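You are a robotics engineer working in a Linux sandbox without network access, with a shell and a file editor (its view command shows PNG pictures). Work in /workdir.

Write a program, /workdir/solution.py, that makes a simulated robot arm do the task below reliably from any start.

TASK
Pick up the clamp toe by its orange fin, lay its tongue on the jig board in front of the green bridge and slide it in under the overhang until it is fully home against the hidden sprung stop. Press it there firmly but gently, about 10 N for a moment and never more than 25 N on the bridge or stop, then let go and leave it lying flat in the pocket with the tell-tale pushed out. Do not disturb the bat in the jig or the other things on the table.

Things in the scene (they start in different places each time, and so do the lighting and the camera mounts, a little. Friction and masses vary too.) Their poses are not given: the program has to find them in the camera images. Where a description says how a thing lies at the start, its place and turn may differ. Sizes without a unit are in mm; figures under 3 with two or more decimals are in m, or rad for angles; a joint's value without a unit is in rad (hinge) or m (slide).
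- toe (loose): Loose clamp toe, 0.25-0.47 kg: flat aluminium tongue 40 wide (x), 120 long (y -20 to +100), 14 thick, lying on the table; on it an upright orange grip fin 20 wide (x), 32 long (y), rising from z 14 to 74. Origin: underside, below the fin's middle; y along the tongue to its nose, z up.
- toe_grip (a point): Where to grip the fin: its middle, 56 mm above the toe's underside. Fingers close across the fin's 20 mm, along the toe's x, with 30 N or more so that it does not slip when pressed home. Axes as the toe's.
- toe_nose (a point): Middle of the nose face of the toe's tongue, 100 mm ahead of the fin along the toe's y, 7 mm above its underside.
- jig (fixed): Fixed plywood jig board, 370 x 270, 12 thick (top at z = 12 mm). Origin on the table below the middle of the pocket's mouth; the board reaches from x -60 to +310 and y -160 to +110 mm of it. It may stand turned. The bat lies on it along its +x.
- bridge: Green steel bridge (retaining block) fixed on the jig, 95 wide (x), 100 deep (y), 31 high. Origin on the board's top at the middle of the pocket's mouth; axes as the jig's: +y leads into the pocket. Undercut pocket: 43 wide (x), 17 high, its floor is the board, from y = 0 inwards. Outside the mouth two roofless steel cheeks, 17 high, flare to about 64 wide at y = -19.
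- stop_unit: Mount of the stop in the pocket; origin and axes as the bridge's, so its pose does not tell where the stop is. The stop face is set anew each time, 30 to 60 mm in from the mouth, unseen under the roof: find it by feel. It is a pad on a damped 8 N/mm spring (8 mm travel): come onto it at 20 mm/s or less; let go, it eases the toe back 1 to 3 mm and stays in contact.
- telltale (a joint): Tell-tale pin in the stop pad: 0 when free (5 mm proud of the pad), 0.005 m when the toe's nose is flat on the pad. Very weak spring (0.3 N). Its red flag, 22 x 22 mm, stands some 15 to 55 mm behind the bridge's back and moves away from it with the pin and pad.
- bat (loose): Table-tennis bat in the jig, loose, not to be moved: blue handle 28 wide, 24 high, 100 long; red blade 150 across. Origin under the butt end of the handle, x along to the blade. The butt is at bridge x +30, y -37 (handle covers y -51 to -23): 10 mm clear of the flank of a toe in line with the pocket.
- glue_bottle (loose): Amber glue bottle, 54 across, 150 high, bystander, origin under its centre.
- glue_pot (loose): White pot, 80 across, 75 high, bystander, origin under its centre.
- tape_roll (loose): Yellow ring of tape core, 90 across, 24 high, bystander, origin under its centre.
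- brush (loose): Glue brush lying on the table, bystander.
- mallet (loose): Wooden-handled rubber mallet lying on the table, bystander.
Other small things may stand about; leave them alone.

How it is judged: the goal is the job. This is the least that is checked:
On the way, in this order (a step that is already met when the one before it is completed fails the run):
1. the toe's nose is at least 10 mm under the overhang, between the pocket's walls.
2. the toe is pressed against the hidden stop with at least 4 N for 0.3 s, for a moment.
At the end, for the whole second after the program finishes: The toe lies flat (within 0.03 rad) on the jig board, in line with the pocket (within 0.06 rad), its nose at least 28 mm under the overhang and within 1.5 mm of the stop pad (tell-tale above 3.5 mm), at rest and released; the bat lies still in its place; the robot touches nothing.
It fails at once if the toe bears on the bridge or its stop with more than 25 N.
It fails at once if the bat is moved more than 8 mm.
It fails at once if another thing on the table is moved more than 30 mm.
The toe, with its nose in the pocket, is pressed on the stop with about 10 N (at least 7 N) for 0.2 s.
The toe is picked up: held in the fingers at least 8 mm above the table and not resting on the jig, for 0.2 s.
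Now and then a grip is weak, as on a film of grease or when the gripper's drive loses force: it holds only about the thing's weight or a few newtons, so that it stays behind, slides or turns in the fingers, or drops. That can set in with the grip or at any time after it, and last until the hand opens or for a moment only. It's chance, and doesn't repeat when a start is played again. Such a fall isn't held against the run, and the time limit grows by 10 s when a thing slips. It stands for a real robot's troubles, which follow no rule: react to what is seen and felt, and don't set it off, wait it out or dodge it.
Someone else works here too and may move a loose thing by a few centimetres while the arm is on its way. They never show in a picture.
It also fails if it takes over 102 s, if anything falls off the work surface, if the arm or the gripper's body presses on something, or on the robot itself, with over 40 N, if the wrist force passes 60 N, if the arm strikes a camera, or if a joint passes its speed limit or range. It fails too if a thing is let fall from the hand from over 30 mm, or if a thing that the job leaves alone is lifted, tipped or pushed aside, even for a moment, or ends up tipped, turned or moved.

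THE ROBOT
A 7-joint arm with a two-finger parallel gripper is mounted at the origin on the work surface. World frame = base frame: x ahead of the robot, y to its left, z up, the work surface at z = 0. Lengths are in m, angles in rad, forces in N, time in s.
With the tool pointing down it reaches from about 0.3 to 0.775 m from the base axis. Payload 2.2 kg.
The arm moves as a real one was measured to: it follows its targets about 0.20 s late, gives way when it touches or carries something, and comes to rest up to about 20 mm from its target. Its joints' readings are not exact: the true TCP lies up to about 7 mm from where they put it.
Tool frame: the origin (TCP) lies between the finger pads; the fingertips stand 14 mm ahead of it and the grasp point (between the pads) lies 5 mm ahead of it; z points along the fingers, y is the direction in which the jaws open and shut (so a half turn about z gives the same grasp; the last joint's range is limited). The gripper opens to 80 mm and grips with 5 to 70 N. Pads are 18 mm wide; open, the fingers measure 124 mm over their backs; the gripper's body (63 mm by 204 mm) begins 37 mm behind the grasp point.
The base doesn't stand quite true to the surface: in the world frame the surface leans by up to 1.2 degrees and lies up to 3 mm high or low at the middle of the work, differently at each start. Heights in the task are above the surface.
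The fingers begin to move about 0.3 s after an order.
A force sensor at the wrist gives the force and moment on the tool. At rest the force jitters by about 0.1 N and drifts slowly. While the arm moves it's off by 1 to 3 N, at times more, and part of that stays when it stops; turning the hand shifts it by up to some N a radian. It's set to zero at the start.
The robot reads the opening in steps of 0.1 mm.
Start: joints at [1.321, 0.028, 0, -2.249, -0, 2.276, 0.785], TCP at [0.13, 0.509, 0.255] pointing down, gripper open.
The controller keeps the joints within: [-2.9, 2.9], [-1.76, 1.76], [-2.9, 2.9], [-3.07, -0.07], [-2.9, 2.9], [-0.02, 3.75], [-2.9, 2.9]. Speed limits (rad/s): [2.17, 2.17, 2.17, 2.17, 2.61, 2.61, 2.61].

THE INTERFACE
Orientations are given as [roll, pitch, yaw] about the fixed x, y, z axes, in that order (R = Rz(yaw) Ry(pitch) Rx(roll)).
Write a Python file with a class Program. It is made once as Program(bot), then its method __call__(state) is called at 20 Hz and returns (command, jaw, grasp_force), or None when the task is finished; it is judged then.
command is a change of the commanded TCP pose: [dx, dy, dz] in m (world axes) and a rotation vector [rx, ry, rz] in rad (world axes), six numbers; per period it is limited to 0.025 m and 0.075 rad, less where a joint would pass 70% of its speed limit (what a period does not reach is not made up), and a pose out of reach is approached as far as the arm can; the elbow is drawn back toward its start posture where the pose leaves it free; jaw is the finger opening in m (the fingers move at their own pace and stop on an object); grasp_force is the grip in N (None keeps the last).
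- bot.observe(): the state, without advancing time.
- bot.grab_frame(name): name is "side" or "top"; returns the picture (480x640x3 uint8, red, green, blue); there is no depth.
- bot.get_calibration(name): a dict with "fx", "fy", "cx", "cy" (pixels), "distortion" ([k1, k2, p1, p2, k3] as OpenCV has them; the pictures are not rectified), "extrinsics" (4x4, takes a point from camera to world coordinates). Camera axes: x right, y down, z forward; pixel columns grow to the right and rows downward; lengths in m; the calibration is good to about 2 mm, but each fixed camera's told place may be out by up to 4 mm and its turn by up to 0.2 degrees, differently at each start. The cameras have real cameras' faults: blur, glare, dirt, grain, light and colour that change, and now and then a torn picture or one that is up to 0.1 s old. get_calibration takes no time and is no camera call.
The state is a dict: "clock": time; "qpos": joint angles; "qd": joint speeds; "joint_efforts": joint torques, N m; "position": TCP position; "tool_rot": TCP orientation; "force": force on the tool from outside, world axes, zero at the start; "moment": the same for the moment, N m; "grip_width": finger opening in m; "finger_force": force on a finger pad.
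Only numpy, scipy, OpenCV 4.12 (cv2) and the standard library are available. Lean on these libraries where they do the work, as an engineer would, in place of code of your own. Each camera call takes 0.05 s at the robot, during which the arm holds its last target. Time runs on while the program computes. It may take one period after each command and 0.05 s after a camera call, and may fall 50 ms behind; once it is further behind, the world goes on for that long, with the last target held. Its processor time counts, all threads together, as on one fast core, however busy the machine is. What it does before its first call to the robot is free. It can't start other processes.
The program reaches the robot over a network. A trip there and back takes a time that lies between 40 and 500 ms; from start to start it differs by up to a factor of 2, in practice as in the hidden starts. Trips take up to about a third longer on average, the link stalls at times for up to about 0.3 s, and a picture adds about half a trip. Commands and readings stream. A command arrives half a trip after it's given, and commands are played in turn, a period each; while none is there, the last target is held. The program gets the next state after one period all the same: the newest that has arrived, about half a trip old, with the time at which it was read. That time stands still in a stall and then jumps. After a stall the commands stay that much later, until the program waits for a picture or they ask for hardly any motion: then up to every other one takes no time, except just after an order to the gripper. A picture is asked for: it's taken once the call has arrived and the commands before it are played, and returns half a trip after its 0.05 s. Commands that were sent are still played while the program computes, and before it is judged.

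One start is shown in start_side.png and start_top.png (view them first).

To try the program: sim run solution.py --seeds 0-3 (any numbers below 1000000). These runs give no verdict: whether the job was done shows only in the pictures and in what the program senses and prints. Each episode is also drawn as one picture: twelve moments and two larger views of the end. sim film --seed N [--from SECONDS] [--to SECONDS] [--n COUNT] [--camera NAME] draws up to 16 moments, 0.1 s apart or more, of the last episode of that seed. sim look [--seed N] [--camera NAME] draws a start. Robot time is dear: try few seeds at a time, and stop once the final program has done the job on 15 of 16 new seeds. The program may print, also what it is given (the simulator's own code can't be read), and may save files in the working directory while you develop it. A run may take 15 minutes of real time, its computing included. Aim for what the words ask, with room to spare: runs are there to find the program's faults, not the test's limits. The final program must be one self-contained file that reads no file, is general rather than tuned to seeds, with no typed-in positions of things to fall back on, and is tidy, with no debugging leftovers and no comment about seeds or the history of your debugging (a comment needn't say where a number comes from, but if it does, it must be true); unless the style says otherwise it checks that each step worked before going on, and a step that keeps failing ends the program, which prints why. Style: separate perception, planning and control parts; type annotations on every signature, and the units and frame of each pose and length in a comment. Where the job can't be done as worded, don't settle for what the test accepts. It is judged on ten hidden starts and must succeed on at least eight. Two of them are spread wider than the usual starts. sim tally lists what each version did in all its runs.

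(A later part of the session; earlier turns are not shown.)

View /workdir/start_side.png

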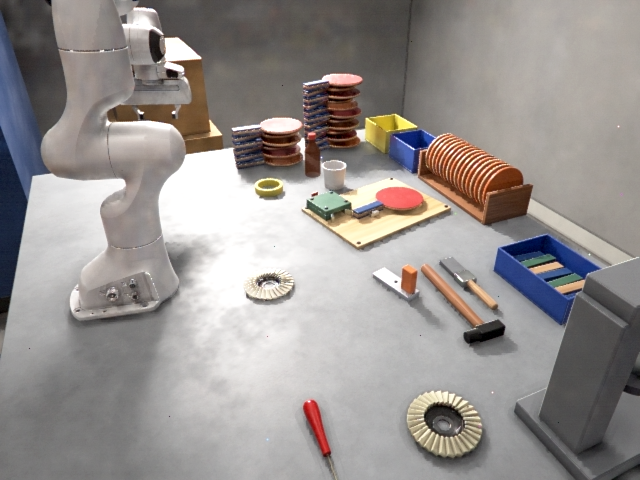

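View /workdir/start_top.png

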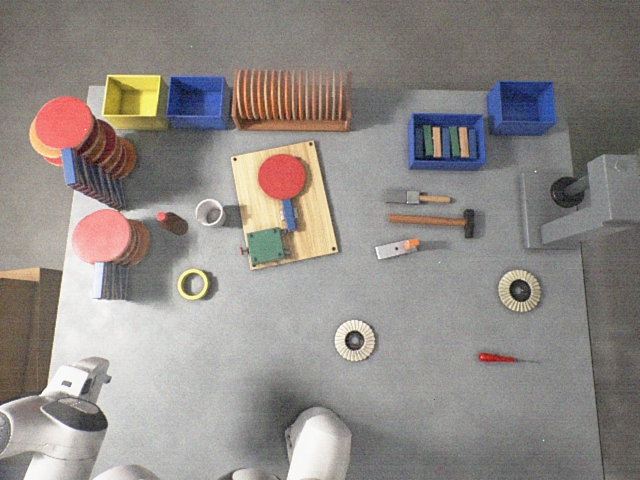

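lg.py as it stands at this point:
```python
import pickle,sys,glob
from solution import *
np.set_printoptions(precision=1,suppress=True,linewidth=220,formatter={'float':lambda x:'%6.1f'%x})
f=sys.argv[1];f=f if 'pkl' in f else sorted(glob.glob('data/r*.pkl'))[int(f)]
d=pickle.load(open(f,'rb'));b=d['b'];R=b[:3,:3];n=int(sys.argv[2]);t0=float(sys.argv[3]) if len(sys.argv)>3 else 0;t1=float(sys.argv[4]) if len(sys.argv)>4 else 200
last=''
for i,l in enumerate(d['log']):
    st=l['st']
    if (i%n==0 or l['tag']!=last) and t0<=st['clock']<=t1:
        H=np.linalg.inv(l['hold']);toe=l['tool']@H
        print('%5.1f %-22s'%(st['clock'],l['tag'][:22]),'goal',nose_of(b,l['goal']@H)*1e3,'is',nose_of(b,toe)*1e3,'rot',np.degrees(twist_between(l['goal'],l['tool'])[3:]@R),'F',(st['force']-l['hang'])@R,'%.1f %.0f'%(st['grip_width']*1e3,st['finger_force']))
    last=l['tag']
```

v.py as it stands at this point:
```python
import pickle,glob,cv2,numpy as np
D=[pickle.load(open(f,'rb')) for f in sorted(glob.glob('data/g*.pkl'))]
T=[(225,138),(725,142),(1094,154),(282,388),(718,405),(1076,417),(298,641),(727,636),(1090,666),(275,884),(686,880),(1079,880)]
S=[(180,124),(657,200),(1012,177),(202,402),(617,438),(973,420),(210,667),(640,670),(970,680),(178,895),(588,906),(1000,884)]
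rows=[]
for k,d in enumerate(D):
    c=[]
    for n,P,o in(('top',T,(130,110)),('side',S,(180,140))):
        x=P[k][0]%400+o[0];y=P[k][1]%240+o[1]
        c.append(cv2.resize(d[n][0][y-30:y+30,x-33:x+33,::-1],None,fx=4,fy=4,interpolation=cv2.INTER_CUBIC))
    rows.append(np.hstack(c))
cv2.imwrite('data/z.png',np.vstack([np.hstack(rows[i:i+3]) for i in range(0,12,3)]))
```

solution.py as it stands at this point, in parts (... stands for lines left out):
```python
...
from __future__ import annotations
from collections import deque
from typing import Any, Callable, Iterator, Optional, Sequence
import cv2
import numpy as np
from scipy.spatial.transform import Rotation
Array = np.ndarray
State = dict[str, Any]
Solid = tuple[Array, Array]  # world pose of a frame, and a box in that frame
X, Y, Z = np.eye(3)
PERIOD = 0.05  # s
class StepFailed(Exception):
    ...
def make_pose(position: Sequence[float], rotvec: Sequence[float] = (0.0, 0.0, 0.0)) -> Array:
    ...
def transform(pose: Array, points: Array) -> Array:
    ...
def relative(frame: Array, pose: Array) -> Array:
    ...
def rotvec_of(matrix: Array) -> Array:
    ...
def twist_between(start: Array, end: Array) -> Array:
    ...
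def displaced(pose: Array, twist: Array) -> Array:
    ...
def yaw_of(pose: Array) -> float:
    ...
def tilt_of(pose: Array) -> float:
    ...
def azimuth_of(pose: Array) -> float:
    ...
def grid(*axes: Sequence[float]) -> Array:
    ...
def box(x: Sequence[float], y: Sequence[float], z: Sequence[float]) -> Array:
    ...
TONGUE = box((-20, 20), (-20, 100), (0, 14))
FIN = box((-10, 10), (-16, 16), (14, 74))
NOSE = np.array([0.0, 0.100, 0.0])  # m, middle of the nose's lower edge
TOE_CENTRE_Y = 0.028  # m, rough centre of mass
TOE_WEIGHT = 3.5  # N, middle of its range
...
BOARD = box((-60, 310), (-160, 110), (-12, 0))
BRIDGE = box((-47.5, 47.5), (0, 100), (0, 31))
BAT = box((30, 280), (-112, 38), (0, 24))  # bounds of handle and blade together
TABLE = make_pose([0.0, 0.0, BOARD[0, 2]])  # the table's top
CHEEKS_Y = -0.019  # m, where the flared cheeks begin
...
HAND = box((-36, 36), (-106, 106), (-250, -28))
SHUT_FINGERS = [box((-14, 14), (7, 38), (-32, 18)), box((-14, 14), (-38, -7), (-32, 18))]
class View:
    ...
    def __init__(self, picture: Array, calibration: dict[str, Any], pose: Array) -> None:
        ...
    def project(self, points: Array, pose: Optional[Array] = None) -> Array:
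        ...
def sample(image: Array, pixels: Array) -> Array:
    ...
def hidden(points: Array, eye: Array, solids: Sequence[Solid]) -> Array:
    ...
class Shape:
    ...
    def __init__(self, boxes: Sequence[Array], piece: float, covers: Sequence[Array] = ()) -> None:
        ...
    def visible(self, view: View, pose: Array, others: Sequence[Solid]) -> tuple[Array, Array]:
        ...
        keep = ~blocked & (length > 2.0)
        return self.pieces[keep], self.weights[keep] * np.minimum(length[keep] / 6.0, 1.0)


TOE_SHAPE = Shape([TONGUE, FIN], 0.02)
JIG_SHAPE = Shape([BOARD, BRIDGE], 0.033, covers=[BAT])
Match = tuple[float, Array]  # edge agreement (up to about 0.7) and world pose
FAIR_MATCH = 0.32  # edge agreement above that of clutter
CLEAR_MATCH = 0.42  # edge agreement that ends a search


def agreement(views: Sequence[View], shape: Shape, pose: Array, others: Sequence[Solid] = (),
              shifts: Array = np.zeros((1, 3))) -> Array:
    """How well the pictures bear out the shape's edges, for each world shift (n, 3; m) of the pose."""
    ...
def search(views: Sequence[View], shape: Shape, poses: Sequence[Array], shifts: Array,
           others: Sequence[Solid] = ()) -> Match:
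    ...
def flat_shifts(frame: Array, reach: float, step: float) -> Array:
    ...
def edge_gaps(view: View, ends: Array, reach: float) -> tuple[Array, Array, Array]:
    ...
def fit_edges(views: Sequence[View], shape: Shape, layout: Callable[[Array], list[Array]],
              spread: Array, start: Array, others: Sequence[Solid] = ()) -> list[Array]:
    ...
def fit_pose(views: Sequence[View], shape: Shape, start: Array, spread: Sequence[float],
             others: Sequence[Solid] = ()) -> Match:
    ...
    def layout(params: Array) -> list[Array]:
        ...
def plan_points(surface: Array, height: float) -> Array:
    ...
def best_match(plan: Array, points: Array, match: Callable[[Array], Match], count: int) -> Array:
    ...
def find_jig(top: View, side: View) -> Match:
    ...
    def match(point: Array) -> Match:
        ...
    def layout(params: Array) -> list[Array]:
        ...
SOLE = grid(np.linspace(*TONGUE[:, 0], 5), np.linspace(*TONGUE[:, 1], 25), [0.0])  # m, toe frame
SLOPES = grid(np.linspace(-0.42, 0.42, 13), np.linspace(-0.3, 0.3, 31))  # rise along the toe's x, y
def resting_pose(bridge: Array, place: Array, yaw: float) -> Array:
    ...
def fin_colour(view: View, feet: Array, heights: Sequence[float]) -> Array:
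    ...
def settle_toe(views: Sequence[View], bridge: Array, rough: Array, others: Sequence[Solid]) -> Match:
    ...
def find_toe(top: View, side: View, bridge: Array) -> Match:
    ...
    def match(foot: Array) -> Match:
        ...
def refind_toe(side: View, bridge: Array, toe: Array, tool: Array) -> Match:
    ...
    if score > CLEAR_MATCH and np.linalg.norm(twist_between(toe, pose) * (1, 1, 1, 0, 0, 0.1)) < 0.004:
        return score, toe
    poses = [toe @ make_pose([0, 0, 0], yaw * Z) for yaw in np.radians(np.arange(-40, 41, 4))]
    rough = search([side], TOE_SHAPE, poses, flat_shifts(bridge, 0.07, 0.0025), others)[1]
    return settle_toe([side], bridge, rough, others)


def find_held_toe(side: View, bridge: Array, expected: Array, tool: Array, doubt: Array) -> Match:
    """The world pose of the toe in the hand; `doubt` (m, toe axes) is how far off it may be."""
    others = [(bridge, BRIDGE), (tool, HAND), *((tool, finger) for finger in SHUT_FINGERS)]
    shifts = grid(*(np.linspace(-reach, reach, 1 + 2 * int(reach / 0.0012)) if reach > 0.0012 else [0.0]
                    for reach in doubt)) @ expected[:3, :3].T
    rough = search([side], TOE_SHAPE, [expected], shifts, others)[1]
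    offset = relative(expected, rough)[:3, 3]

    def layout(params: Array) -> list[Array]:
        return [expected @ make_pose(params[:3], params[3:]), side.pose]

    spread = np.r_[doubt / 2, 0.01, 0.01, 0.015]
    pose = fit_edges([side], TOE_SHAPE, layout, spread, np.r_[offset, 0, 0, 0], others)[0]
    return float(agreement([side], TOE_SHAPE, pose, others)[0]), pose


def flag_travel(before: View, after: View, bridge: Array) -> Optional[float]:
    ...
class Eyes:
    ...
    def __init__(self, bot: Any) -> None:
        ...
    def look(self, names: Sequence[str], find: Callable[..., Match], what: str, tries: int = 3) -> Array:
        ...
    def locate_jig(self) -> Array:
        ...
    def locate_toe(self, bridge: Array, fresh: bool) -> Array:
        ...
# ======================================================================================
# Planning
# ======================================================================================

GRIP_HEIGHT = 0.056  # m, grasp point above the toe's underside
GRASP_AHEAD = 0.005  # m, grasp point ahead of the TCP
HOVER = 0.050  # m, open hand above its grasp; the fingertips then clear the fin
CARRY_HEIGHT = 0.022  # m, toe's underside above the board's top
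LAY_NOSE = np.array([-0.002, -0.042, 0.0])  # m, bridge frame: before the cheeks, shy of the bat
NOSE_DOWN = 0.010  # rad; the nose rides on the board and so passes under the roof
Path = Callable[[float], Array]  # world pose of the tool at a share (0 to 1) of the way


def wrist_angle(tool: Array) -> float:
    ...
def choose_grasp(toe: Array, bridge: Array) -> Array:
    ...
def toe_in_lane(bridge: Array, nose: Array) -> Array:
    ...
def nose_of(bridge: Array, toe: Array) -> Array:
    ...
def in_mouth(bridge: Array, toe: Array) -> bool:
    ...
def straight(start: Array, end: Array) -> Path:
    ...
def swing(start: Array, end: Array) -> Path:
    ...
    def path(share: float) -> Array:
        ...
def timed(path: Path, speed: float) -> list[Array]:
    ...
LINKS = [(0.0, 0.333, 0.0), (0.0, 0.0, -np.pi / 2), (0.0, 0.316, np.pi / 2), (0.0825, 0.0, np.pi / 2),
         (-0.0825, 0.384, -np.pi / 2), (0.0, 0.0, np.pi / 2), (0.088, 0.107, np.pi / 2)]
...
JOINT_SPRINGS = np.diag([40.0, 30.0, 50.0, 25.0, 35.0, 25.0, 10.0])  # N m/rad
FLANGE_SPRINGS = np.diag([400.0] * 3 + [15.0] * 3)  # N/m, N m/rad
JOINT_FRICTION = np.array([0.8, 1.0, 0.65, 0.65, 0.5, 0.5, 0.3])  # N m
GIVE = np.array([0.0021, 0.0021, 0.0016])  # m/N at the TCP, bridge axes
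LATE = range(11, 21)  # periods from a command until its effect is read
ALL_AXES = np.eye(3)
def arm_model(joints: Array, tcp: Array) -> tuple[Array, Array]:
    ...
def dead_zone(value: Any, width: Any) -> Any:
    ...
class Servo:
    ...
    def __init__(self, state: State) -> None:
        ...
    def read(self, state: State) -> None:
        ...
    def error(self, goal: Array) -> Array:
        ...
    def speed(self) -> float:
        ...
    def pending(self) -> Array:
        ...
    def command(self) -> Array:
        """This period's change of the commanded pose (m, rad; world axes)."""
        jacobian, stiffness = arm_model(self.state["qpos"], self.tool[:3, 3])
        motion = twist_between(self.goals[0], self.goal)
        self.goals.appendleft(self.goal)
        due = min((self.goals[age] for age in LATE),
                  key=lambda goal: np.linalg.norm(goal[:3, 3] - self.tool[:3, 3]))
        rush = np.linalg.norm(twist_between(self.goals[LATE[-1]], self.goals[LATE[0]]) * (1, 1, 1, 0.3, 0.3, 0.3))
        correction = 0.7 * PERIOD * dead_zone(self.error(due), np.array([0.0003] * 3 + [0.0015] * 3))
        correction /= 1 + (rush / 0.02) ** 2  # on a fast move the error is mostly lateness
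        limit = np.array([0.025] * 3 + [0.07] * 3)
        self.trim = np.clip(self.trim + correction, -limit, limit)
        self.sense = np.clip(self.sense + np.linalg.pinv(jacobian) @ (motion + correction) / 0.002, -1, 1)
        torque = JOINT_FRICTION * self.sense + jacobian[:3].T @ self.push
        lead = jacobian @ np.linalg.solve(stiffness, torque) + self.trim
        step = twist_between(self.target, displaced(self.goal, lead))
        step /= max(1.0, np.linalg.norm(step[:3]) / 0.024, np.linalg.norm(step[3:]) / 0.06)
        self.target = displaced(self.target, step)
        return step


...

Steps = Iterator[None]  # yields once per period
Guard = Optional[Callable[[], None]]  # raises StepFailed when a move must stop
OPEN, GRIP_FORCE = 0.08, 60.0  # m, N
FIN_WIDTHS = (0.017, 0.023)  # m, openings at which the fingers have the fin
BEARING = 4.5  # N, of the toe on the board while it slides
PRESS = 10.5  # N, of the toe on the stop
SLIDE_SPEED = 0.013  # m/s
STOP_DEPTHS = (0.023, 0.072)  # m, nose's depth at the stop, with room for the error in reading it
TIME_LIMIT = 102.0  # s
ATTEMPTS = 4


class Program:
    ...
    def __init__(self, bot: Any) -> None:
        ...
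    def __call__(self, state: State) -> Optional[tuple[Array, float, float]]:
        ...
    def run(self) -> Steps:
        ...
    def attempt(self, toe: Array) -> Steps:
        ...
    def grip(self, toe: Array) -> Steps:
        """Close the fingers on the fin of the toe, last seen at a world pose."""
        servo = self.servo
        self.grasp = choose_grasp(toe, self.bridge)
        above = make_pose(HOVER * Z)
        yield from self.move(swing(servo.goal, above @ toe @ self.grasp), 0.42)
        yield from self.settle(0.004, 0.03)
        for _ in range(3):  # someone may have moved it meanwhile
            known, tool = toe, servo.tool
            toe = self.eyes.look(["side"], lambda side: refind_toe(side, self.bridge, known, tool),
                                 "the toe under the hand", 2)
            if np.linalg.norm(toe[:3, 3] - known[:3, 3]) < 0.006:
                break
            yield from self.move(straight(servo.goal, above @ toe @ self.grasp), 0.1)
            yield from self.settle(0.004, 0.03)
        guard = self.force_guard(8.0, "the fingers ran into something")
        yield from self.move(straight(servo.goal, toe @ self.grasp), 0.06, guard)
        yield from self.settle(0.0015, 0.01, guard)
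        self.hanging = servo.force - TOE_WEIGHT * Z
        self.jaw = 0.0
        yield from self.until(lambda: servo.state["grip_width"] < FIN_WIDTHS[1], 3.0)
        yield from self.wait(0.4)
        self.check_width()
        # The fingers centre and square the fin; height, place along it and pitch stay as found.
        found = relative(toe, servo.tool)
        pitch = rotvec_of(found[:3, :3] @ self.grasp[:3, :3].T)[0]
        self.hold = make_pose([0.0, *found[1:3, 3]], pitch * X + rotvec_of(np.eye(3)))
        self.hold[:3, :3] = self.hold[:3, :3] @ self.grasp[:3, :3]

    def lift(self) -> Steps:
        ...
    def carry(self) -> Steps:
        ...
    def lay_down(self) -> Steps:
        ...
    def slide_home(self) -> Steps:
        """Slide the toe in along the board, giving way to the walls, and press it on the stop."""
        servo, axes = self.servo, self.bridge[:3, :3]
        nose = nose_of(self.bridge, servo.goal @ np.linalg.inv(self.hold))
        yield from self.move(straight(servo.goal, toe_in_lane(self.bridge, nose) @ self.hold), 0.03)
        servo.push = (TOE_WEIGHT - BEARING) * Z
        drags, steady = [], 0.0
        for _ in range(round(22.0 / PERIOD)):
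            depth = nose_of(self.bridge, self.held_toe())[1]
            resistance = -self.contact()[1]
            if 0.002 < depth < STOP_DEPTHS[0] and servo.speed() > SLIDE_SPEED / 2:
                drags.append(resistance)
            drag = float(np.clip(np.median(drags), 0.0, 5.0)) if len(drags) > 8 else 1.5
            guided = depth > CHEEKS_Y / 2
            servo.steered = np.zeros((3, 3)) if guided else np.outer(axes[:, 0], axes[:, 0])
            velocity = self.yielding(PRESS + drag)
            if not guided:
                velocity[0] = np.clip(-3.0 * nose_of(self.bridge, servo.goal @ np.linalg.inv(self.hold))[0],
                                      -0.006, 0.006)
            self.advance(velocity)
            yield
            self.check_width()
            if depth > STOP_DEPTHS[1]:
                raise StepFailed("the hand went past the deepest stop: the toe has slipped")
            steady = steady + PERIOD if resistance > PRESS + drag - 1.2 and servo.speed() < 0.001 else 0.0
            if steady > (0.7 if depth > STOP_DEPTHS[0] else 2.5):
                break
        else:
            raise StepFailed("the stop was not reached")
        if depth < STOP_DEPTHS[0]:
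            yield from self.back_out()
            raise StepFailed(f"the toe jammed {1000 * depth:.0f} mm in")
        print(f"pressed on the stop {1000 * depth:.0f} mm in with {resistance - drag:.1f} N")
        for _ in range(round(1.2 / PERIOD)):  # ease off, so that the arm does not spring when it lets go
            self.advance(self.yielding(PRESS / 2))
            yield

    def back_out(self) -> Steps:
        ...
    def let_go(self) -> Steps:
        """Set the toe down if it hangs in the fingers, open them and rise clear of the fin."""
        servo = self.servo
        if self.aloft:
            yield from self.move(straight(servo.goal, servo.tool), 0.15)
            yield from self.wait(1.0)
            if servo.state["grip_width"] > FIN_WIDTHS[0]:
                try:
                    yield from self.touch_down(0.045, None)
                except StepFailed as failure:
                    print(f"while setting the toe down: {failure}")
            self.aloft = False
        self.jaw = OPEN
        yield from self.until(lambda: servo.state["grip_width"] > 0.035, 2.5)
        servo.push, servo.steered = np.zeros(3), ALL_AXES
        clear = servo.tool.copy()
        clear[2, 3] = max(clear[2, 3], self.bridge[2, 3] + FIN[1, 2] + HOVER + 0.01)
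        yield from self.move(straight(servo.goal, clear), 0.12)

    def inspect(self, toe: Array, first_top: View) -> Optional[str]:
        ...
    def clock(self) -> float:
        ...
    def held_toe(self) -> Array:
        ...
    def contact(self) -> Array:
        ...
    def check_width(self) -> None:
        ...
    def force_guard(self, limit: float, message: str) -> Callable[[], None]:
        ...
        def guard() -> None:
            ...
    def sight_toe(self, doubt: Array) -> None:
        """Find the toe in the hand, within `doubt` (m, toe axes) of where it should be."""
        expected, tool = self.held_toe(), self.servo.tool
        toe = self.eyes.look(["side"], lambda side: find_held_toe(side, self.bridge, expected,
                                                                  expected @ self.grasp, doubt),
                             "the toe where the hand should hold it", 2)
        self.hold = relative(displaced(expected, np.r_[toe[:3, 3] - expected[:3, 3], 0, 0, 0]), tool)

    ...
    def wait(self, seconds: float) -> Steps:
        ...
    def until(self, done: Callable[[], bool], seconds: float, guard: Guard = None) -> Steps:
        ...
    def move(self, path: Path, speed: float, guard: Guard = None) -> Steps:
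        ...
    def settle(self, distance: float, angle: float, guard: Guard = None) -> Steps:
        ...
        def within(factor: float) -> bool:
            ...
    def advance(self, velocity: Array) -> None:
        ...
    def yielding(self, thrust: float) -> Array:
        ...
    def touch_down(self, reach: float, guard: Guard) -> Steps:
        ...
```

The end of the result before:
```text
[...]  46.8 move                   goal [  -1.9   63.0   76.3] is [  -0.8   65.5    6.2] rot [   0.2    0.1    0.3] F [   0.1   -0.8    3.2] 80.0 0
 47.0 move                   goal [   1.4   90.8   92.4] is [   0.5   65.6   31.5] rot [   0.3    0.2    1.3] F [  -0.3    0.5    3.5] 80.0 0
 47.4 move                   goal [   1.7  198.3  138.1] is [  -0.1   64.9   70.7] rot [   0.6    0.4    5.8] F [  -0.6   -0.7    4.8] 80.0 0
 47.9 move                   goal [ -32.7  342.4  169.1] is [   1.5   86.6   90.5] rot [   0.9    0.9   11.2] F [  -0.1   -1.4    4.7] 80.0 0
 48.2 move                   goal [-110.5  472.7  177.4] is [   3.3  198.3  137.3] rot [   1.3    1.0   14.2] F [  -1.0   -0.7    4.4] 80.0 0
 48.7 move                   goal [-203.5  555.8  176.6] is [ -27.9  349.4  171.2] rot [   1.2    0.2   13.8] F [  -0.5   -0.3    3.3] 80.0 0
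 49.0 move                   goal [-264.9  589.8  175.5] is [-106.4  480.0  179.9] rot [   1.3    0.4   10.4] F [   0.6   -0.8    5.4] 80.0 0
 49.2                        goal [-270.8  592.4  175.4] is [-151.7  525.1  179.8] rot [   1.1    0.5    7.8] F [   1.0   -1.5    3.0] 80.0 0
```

```bash
cd /workdir; cat > ov.py <<'E'
import pickle,sys,glob
from solution import *
def draw(v,pose,others,r=(32,32),k=4,lines=True):
    c=np.round(v.project(transform(pose,np.array([0,.03,.03])))).astype(int)
    im=cv2.getRectSubPix(np.clip(v.image,0,255).astype(np.uint8),(2*r[0]+1,2*r[1]+1),tuple(map(float,c)))[...,::-1]
    im=cv2.resize(im,None,fx=k,fy=k,interpolation=cv2.INTER_CUBIC)
    p,w=TOE_SHAPE.visible(v,pose,others)
    for e in v.project(transform(pose,p)) if lines else []:
        e=((e-c+r+0.5)*k-0.5)*16
        cv2.line(im,tuple(e[0].astype(int)),tuple(e[1].astype(int)),(255,0,255),1,cv2.LINE_AA,4)
    return im
rows=[]
for a in sys.argv[1:]:
    d=pickle.load(open(sorted(glob.glob('data/r*.pkl'))[int(a)],'rb'));b=d['b'];row=[]
    V=lambda i:View(d['pics'][i][1],d['cal'][d['pics'][i][0]],d['cams'][d['pics'][i][0]])
    for name,n,(sc,pose),args in d['fits'][2:]:
        o=[(b,BRIDGE)]
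        if name=='find_held_toe': o+=[(args[2],x) for x in [HAND]+SHUT_FINGERS]
        for i in ([n-2,n-1] if name=='find_toe' else [n-1]):
            im=draw(V(i),pose,o);cv2.putText(im,'%s %.2f'%(name[:8],sc),(2,14),0,.5,(0,255,0));row.append(im)
    while len(row)%6:row.append(row[0]*0)
    rows+=[np.hstack(row[i:i+6]) for i in range(0,len(row),6)]
cv2.imwrite('data/z.png',np.vstack(rows))
E
python3 ov.py -1
```

View /workdir/data/z.png

View /workdir/pics/film_14_1.png

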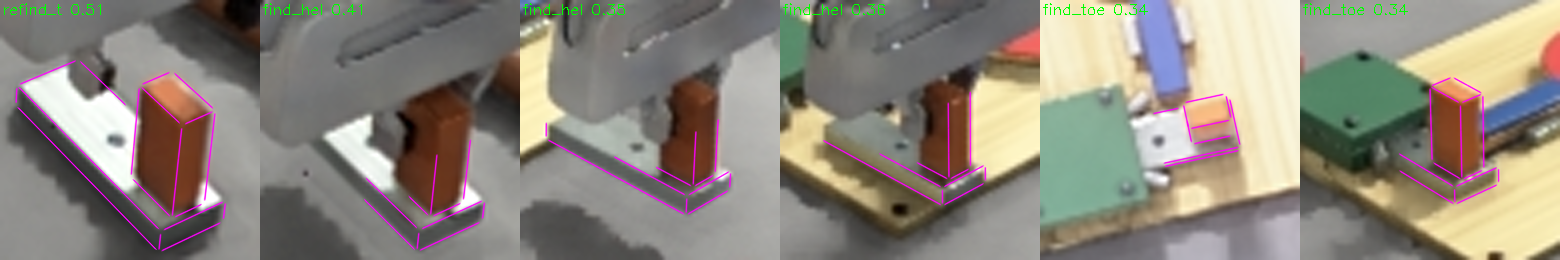

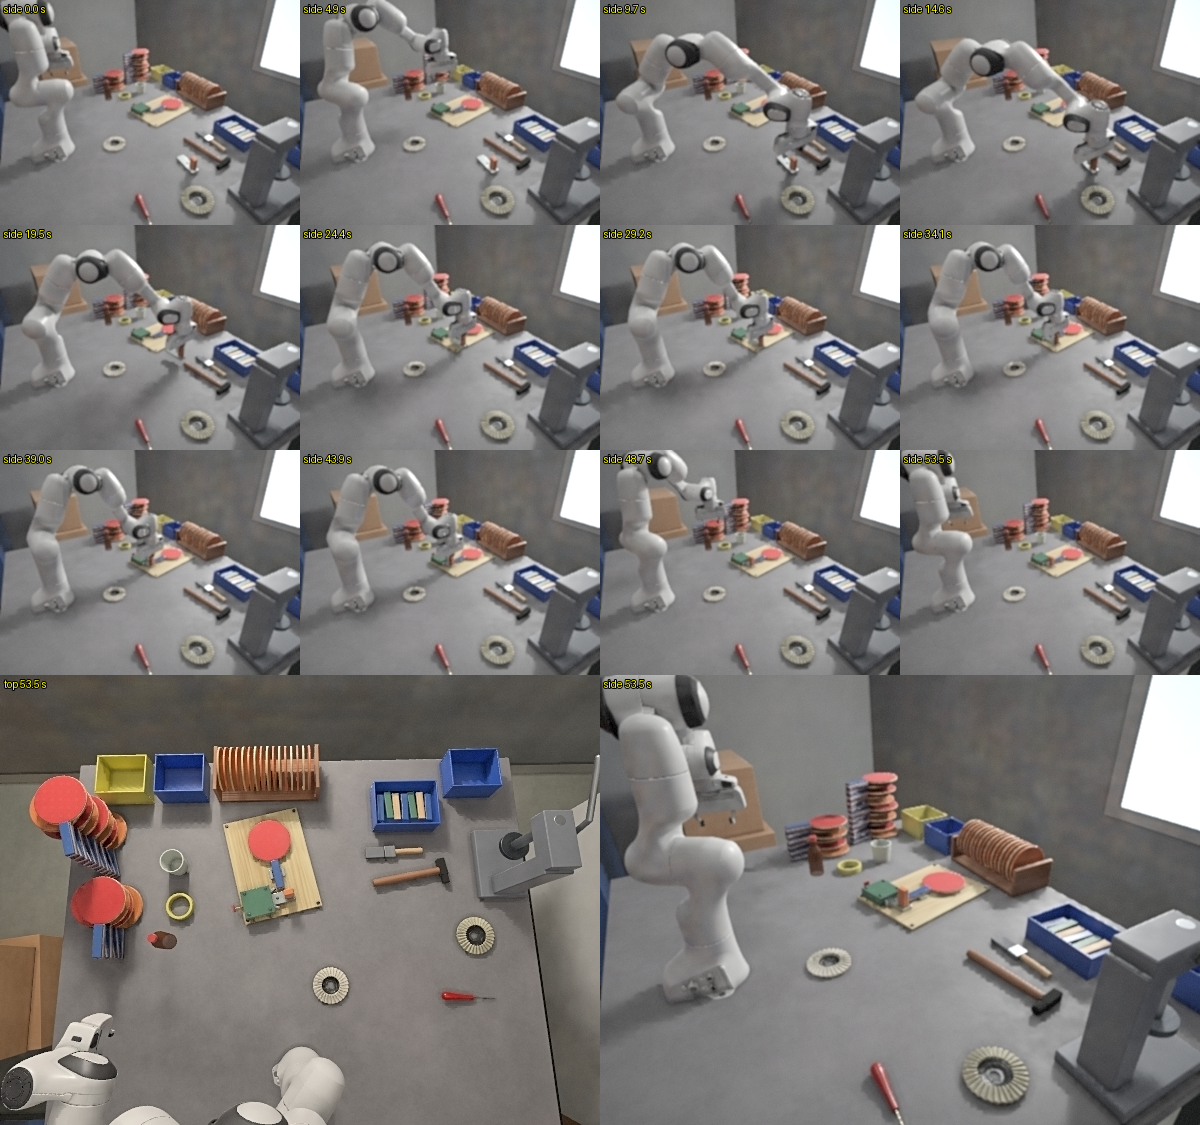

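```bash
cd /workdir; cat > t2.py <<'E'
import sys;sys.argv=['a','-1']
exec(open('ov.py').read())
d=pickle.load(open(sorted(glob.glob('data/r*.pkl'))[0],'rb'))
name,n,(sc,pose),args=d['fits'][-1]
T,S=V(n-2),V(n-1);o=[(b,BRIDGE)]
alt=b@make_pose([0,.0485-.1,0])
r=fit_pose([T,S],TOE_SHAPE,alt,(0.01,0.01,.003,.005,.005,.1),o);print(r[0],nose_of(b,r[1]),yaw_of(relative(b,r[1])))
print(agreement([T],TOE_SHAPE,pose,o),agreement([S],TOE_SHAPE,pose,o),agreement([T],TOE_SHAPE,r[1],o),agreement([S],TOE_SHAPE,r[1],o))
name,n2,(sc,p2),args=d['fits'][-2];o2=o+[(args[2],x) for x in [HAND]+SHUT_FINGERS]
cv2.imwrite('data/z.png',np.vstack([np.hstack([draw(T,pose,o,(24,24),9),draw(S,pose,o,(24,24),9),draw(V(n2-1),p2,o2,(24,24),9)]),np.hstack([draw(T,r[1],o,(24,24),9),draw(S,r[1],o,(24,24),9),draw(S,r[1],o,(24,24),9,False)])]))
E
python3 t2.py
```

View /workdir/data/z.png

```text
0.3420919047289219 [ 1.00027832e-03  4.28414432e-02 -4.04131534e-05] -0.01271102110508465
[0.43285138] [0.2726105] [0.4235965] [0.27492013]
```

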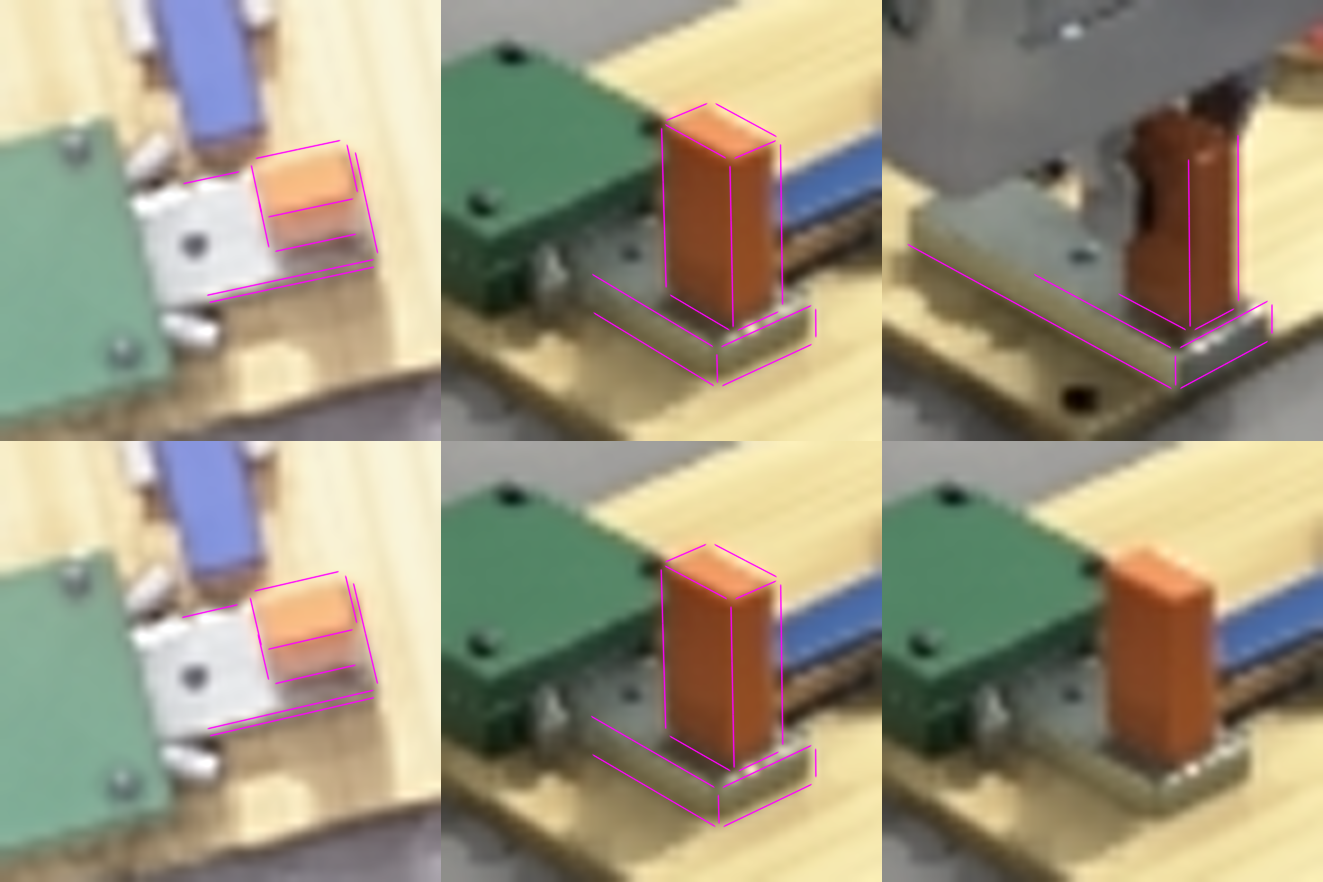

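```bash
cd /workdir; python3 - <<'E'
s=open('solution.py').read()
s=s.replace("FAIR_MATCH = 0.32","FAIR_MATCH = 0.24")
s=s.replace("correction = 0.7 * PERIOD","correction = 0.55 * PERIOD")
s=s.replace("""        for _ in range(round(1.2 / PERIOD)):  # ease off, so that the arm does not spring when it lets go
            self.advance(self.yielding(PRESS / 2))
            yield
""","""        for _ in range(round(2.0 / PERIOD)):  # ease off, so that the arm does not spring when it lets go
            self.advance(self.yielding(EASED))
            yield
""")
s=s.replace("SLIDE_SPEED = 0.013","EASED = 3.5  # N, left on the toe when the fingers open\nSLIDE_SPEED = 0.013")
s=s.replace("""        clear[2, 3] = max(clear[2, 3], self.bridge[2, 3] + FIN[1, 2] + HOVER + 0.01)
        yield from self.move(straight(servo.goal, clear), 0.12)""","""        clear[2, 3] = max(clear[2, 3], TRAVEL_HEIGHT)
        yield from self.move(straight(servo.goal, clear), 0.15)""")
s=s.replace("CARRY_HEIGHT = 0.022","TRAVEL_HEIGHT = 0.19  # m, world z of the TCP at which the fingertips clear the glue bottle\nCARRY_HEIGHT = 0.022")
s=s.replace("pitch * X + rotvec_of(np.eye(3)))","pitch * X)")
open('solution.py','w').write(s)
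E
python3 mkdev.py; for s in 4 5 9 11; do sim run dev.py --seeds $s; done; python3 ov.py -4 -3 -2 -1
```

View /workdir/data/z.png

```text
seed 4: ran (52.02 s, 1.22 s of it while the program computed)
  peaks (forces smoothed over 0.04 s; joint_speed as a share of its limit): {'wrist_N': 11.55, 'joint_speed': 0.33}
  printed:
      0.0 find_jig 0.67 
      0.0 find_toe 0.59 nose [  50.2 -515.   -12.4] yaw 5.6 tilt 0.1
      8.2 refind_toe 0.46 [0. 0. 0.]
      16.9 find_held_toe 0.27 d [-1.6  0.6  0.1] rot [-0.  -0.  -0.1]
      21.3 find_held_toe 0.33 d [-2.9 -0.5 -0.3] rot [ 0. -0. -0.]
      30.8 find_held_toe 0.30 d [-2.6 -1.3 -0.1] rot [ 0.  -0.  -0.1]
    pressed on the stop 40 mm in with 9.6 N
      48.0 find_toe 0.43 nose [ 1.7 36.4 -1.2] yaw -0.4 tilt 0.0
    done: the toe lies in the pocket, -0.007 rad askew, tell-tale 4.8 mm out
    /workdir/data/r1799216532605.pkl
seed 4 drawn, picture: /workdir/pics/film_15_4.png
1 run
seed 5: ran (48.35 s, 1.44 s of it while the program computed)
  peaks (forces smoothed over 0.04 s; joint_speed as a share of its limit): {'wrist_N': 11.24, 'joint_speed': 0.35}
  printed:
      0.0 find_jig 0.53 
      0.0 find_toe 0.53 nose [ -82.6 -260.2  -13.8] yaw -6.9 tilt 0.1
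      7.9 refind_toe 0.45 [-0.  0.  0.]
      16.0 find_held_toe 0.46 d [-4.2  1.1  0.2] rot [-0.1 -0.1  0. ]
      18.7 find_held_toe 0.29 d [1.1 1.  0.3] rot [-0.  -0.   0.1]
      26.6 find_held_toe 0.42 d [-3.4  0.4 -0.1] rot [ 0.1 -0.1 -0.3]
    pressed on the stop 38 mm in with 9.4 N
      44.5 find_toe 0.43 nose [ 0.7 28.  -0.2] yaw -0.6 tilt 0.0
    done: the toe lies in the pocket, -0.011 rad askew, tell-tale 4.5 mm out
    /workdir/data/r1799216607355.pkl
seed 5 drawn, picture: /workdir/pics/film_16_5.png
1 run
seed 9: ran (51.67 s, 0.98 s of it while the program computed)
  peaks (forces smoothed over 0.04 s; joint_speed as a share of its limit): {'wrist_N': 12.43, 'joint_speed': 0.43}; upsets: ['toe was moved 22 mm at 4.5 s']
  printed:
      0.0 find_jig 0.54 
      0.0 find_toe 0.45 nose [ -66.6 -381.5  -11.6] yaw -32.4 tilt 0.0
      7.6 refind_toe 0.34 [-12.4 -17.2  -0.4]
      9.5 refind_toe 0.32 [ 0.1 -0.1 -0. ]
      17.5 find_held_toe 0.35 d [-2.2  0.3  0. ] rot [-0.  0. -0.]
      20.9 find_held_toe 0.43 d [-0.6  0.3 -0. ] rot [-0.  0.  0.]
      28.3 find_held_toe 0.32 d [-2.7 -0.1 -0.1] rot [-0.1 -0.1  0.2]
    pressed on the stop 64 mm in with 10.7 N
      48.5 find_toe 0.33 nose [ 3.1 55.  -0.2] yaw -0.8 tilt 0.0
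    done: the toe lies in the pocket, -0.014 rad askew, tell-tale 4.5 mm out
    /workdir/data/r1799216673154.pkl
seed 9 drawn, picture: /workdir/pics/film_17_9.png
1 run
seed 11: ran (80.55 s, 2.11 s of it while the program computed)
  peaks (forces smoothed over 0.04 s; joint_speed as a share of its limit): {'wrist_N': 12.45, 'joint_speed': 0.39}
  printed:
      0.0 find_jig 0.49 
      0.0 find_toe 0.49 nose [  51.1 -405.9  -11. ] yaw 23.8 tilt 0.0
      8.4 refind_toe 0.47 [-0.  0. -0.]
      17.0 find_held_toe 0.30 d [-3.6 -0.4 -0.2] rot [-0.  -0.1 -0. ]
      20.9 find_held_toe 0.26 d [-1.7 -0.4 -0.2] rot [ 0.1 -0.   0. ]
      29.4 find_held_toe 0.18 d [-1.9 -1.8 -0.1] rot [ 0.1 -0.1 -0.1]
      29.4 find_held_toe 0.23 d [-1.8 -0.6 -0. ] rot [ 0.1 -0.1 -0.1]
    attempt 1 failed at 29.4 s: cannot see the toe where the hand should hold it
      35.3 find_toe 0.42 nose [ -0.5 -49.5  -0.5] yaw -0.9 tilt 0.1
      40.9 refind_toe 0.39 [-0.3 -4.4  0.5]
      50.8 find_held_toe 0.34 d [-8.2  0.3  0.1] rot [-0.1 -0.1 -0. ]
      53.0 find_held_toe 0.38 d [-0.2  0.2  0.1] rot [-0.  0.  0.]
      59.0 find_held_toe 0.43 d [0.5 0.7 0. ] rot [-0.1 -0.1 -0.1]
    pressed on the stop 33 mm in with 9.9 N
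      76.4 find_toe 0.37 nose [-0.7 30.9  0.4] yaw 1.2 tilt 0.0
    done: the toe lies in the pocket, 0.020 rad askew, tell-tale 4.2 mm out
    /workdir/data/r1799216740630.pkl
seed 11 drawn, picture: /workdir/pics/film_18_11.png
1 run
```

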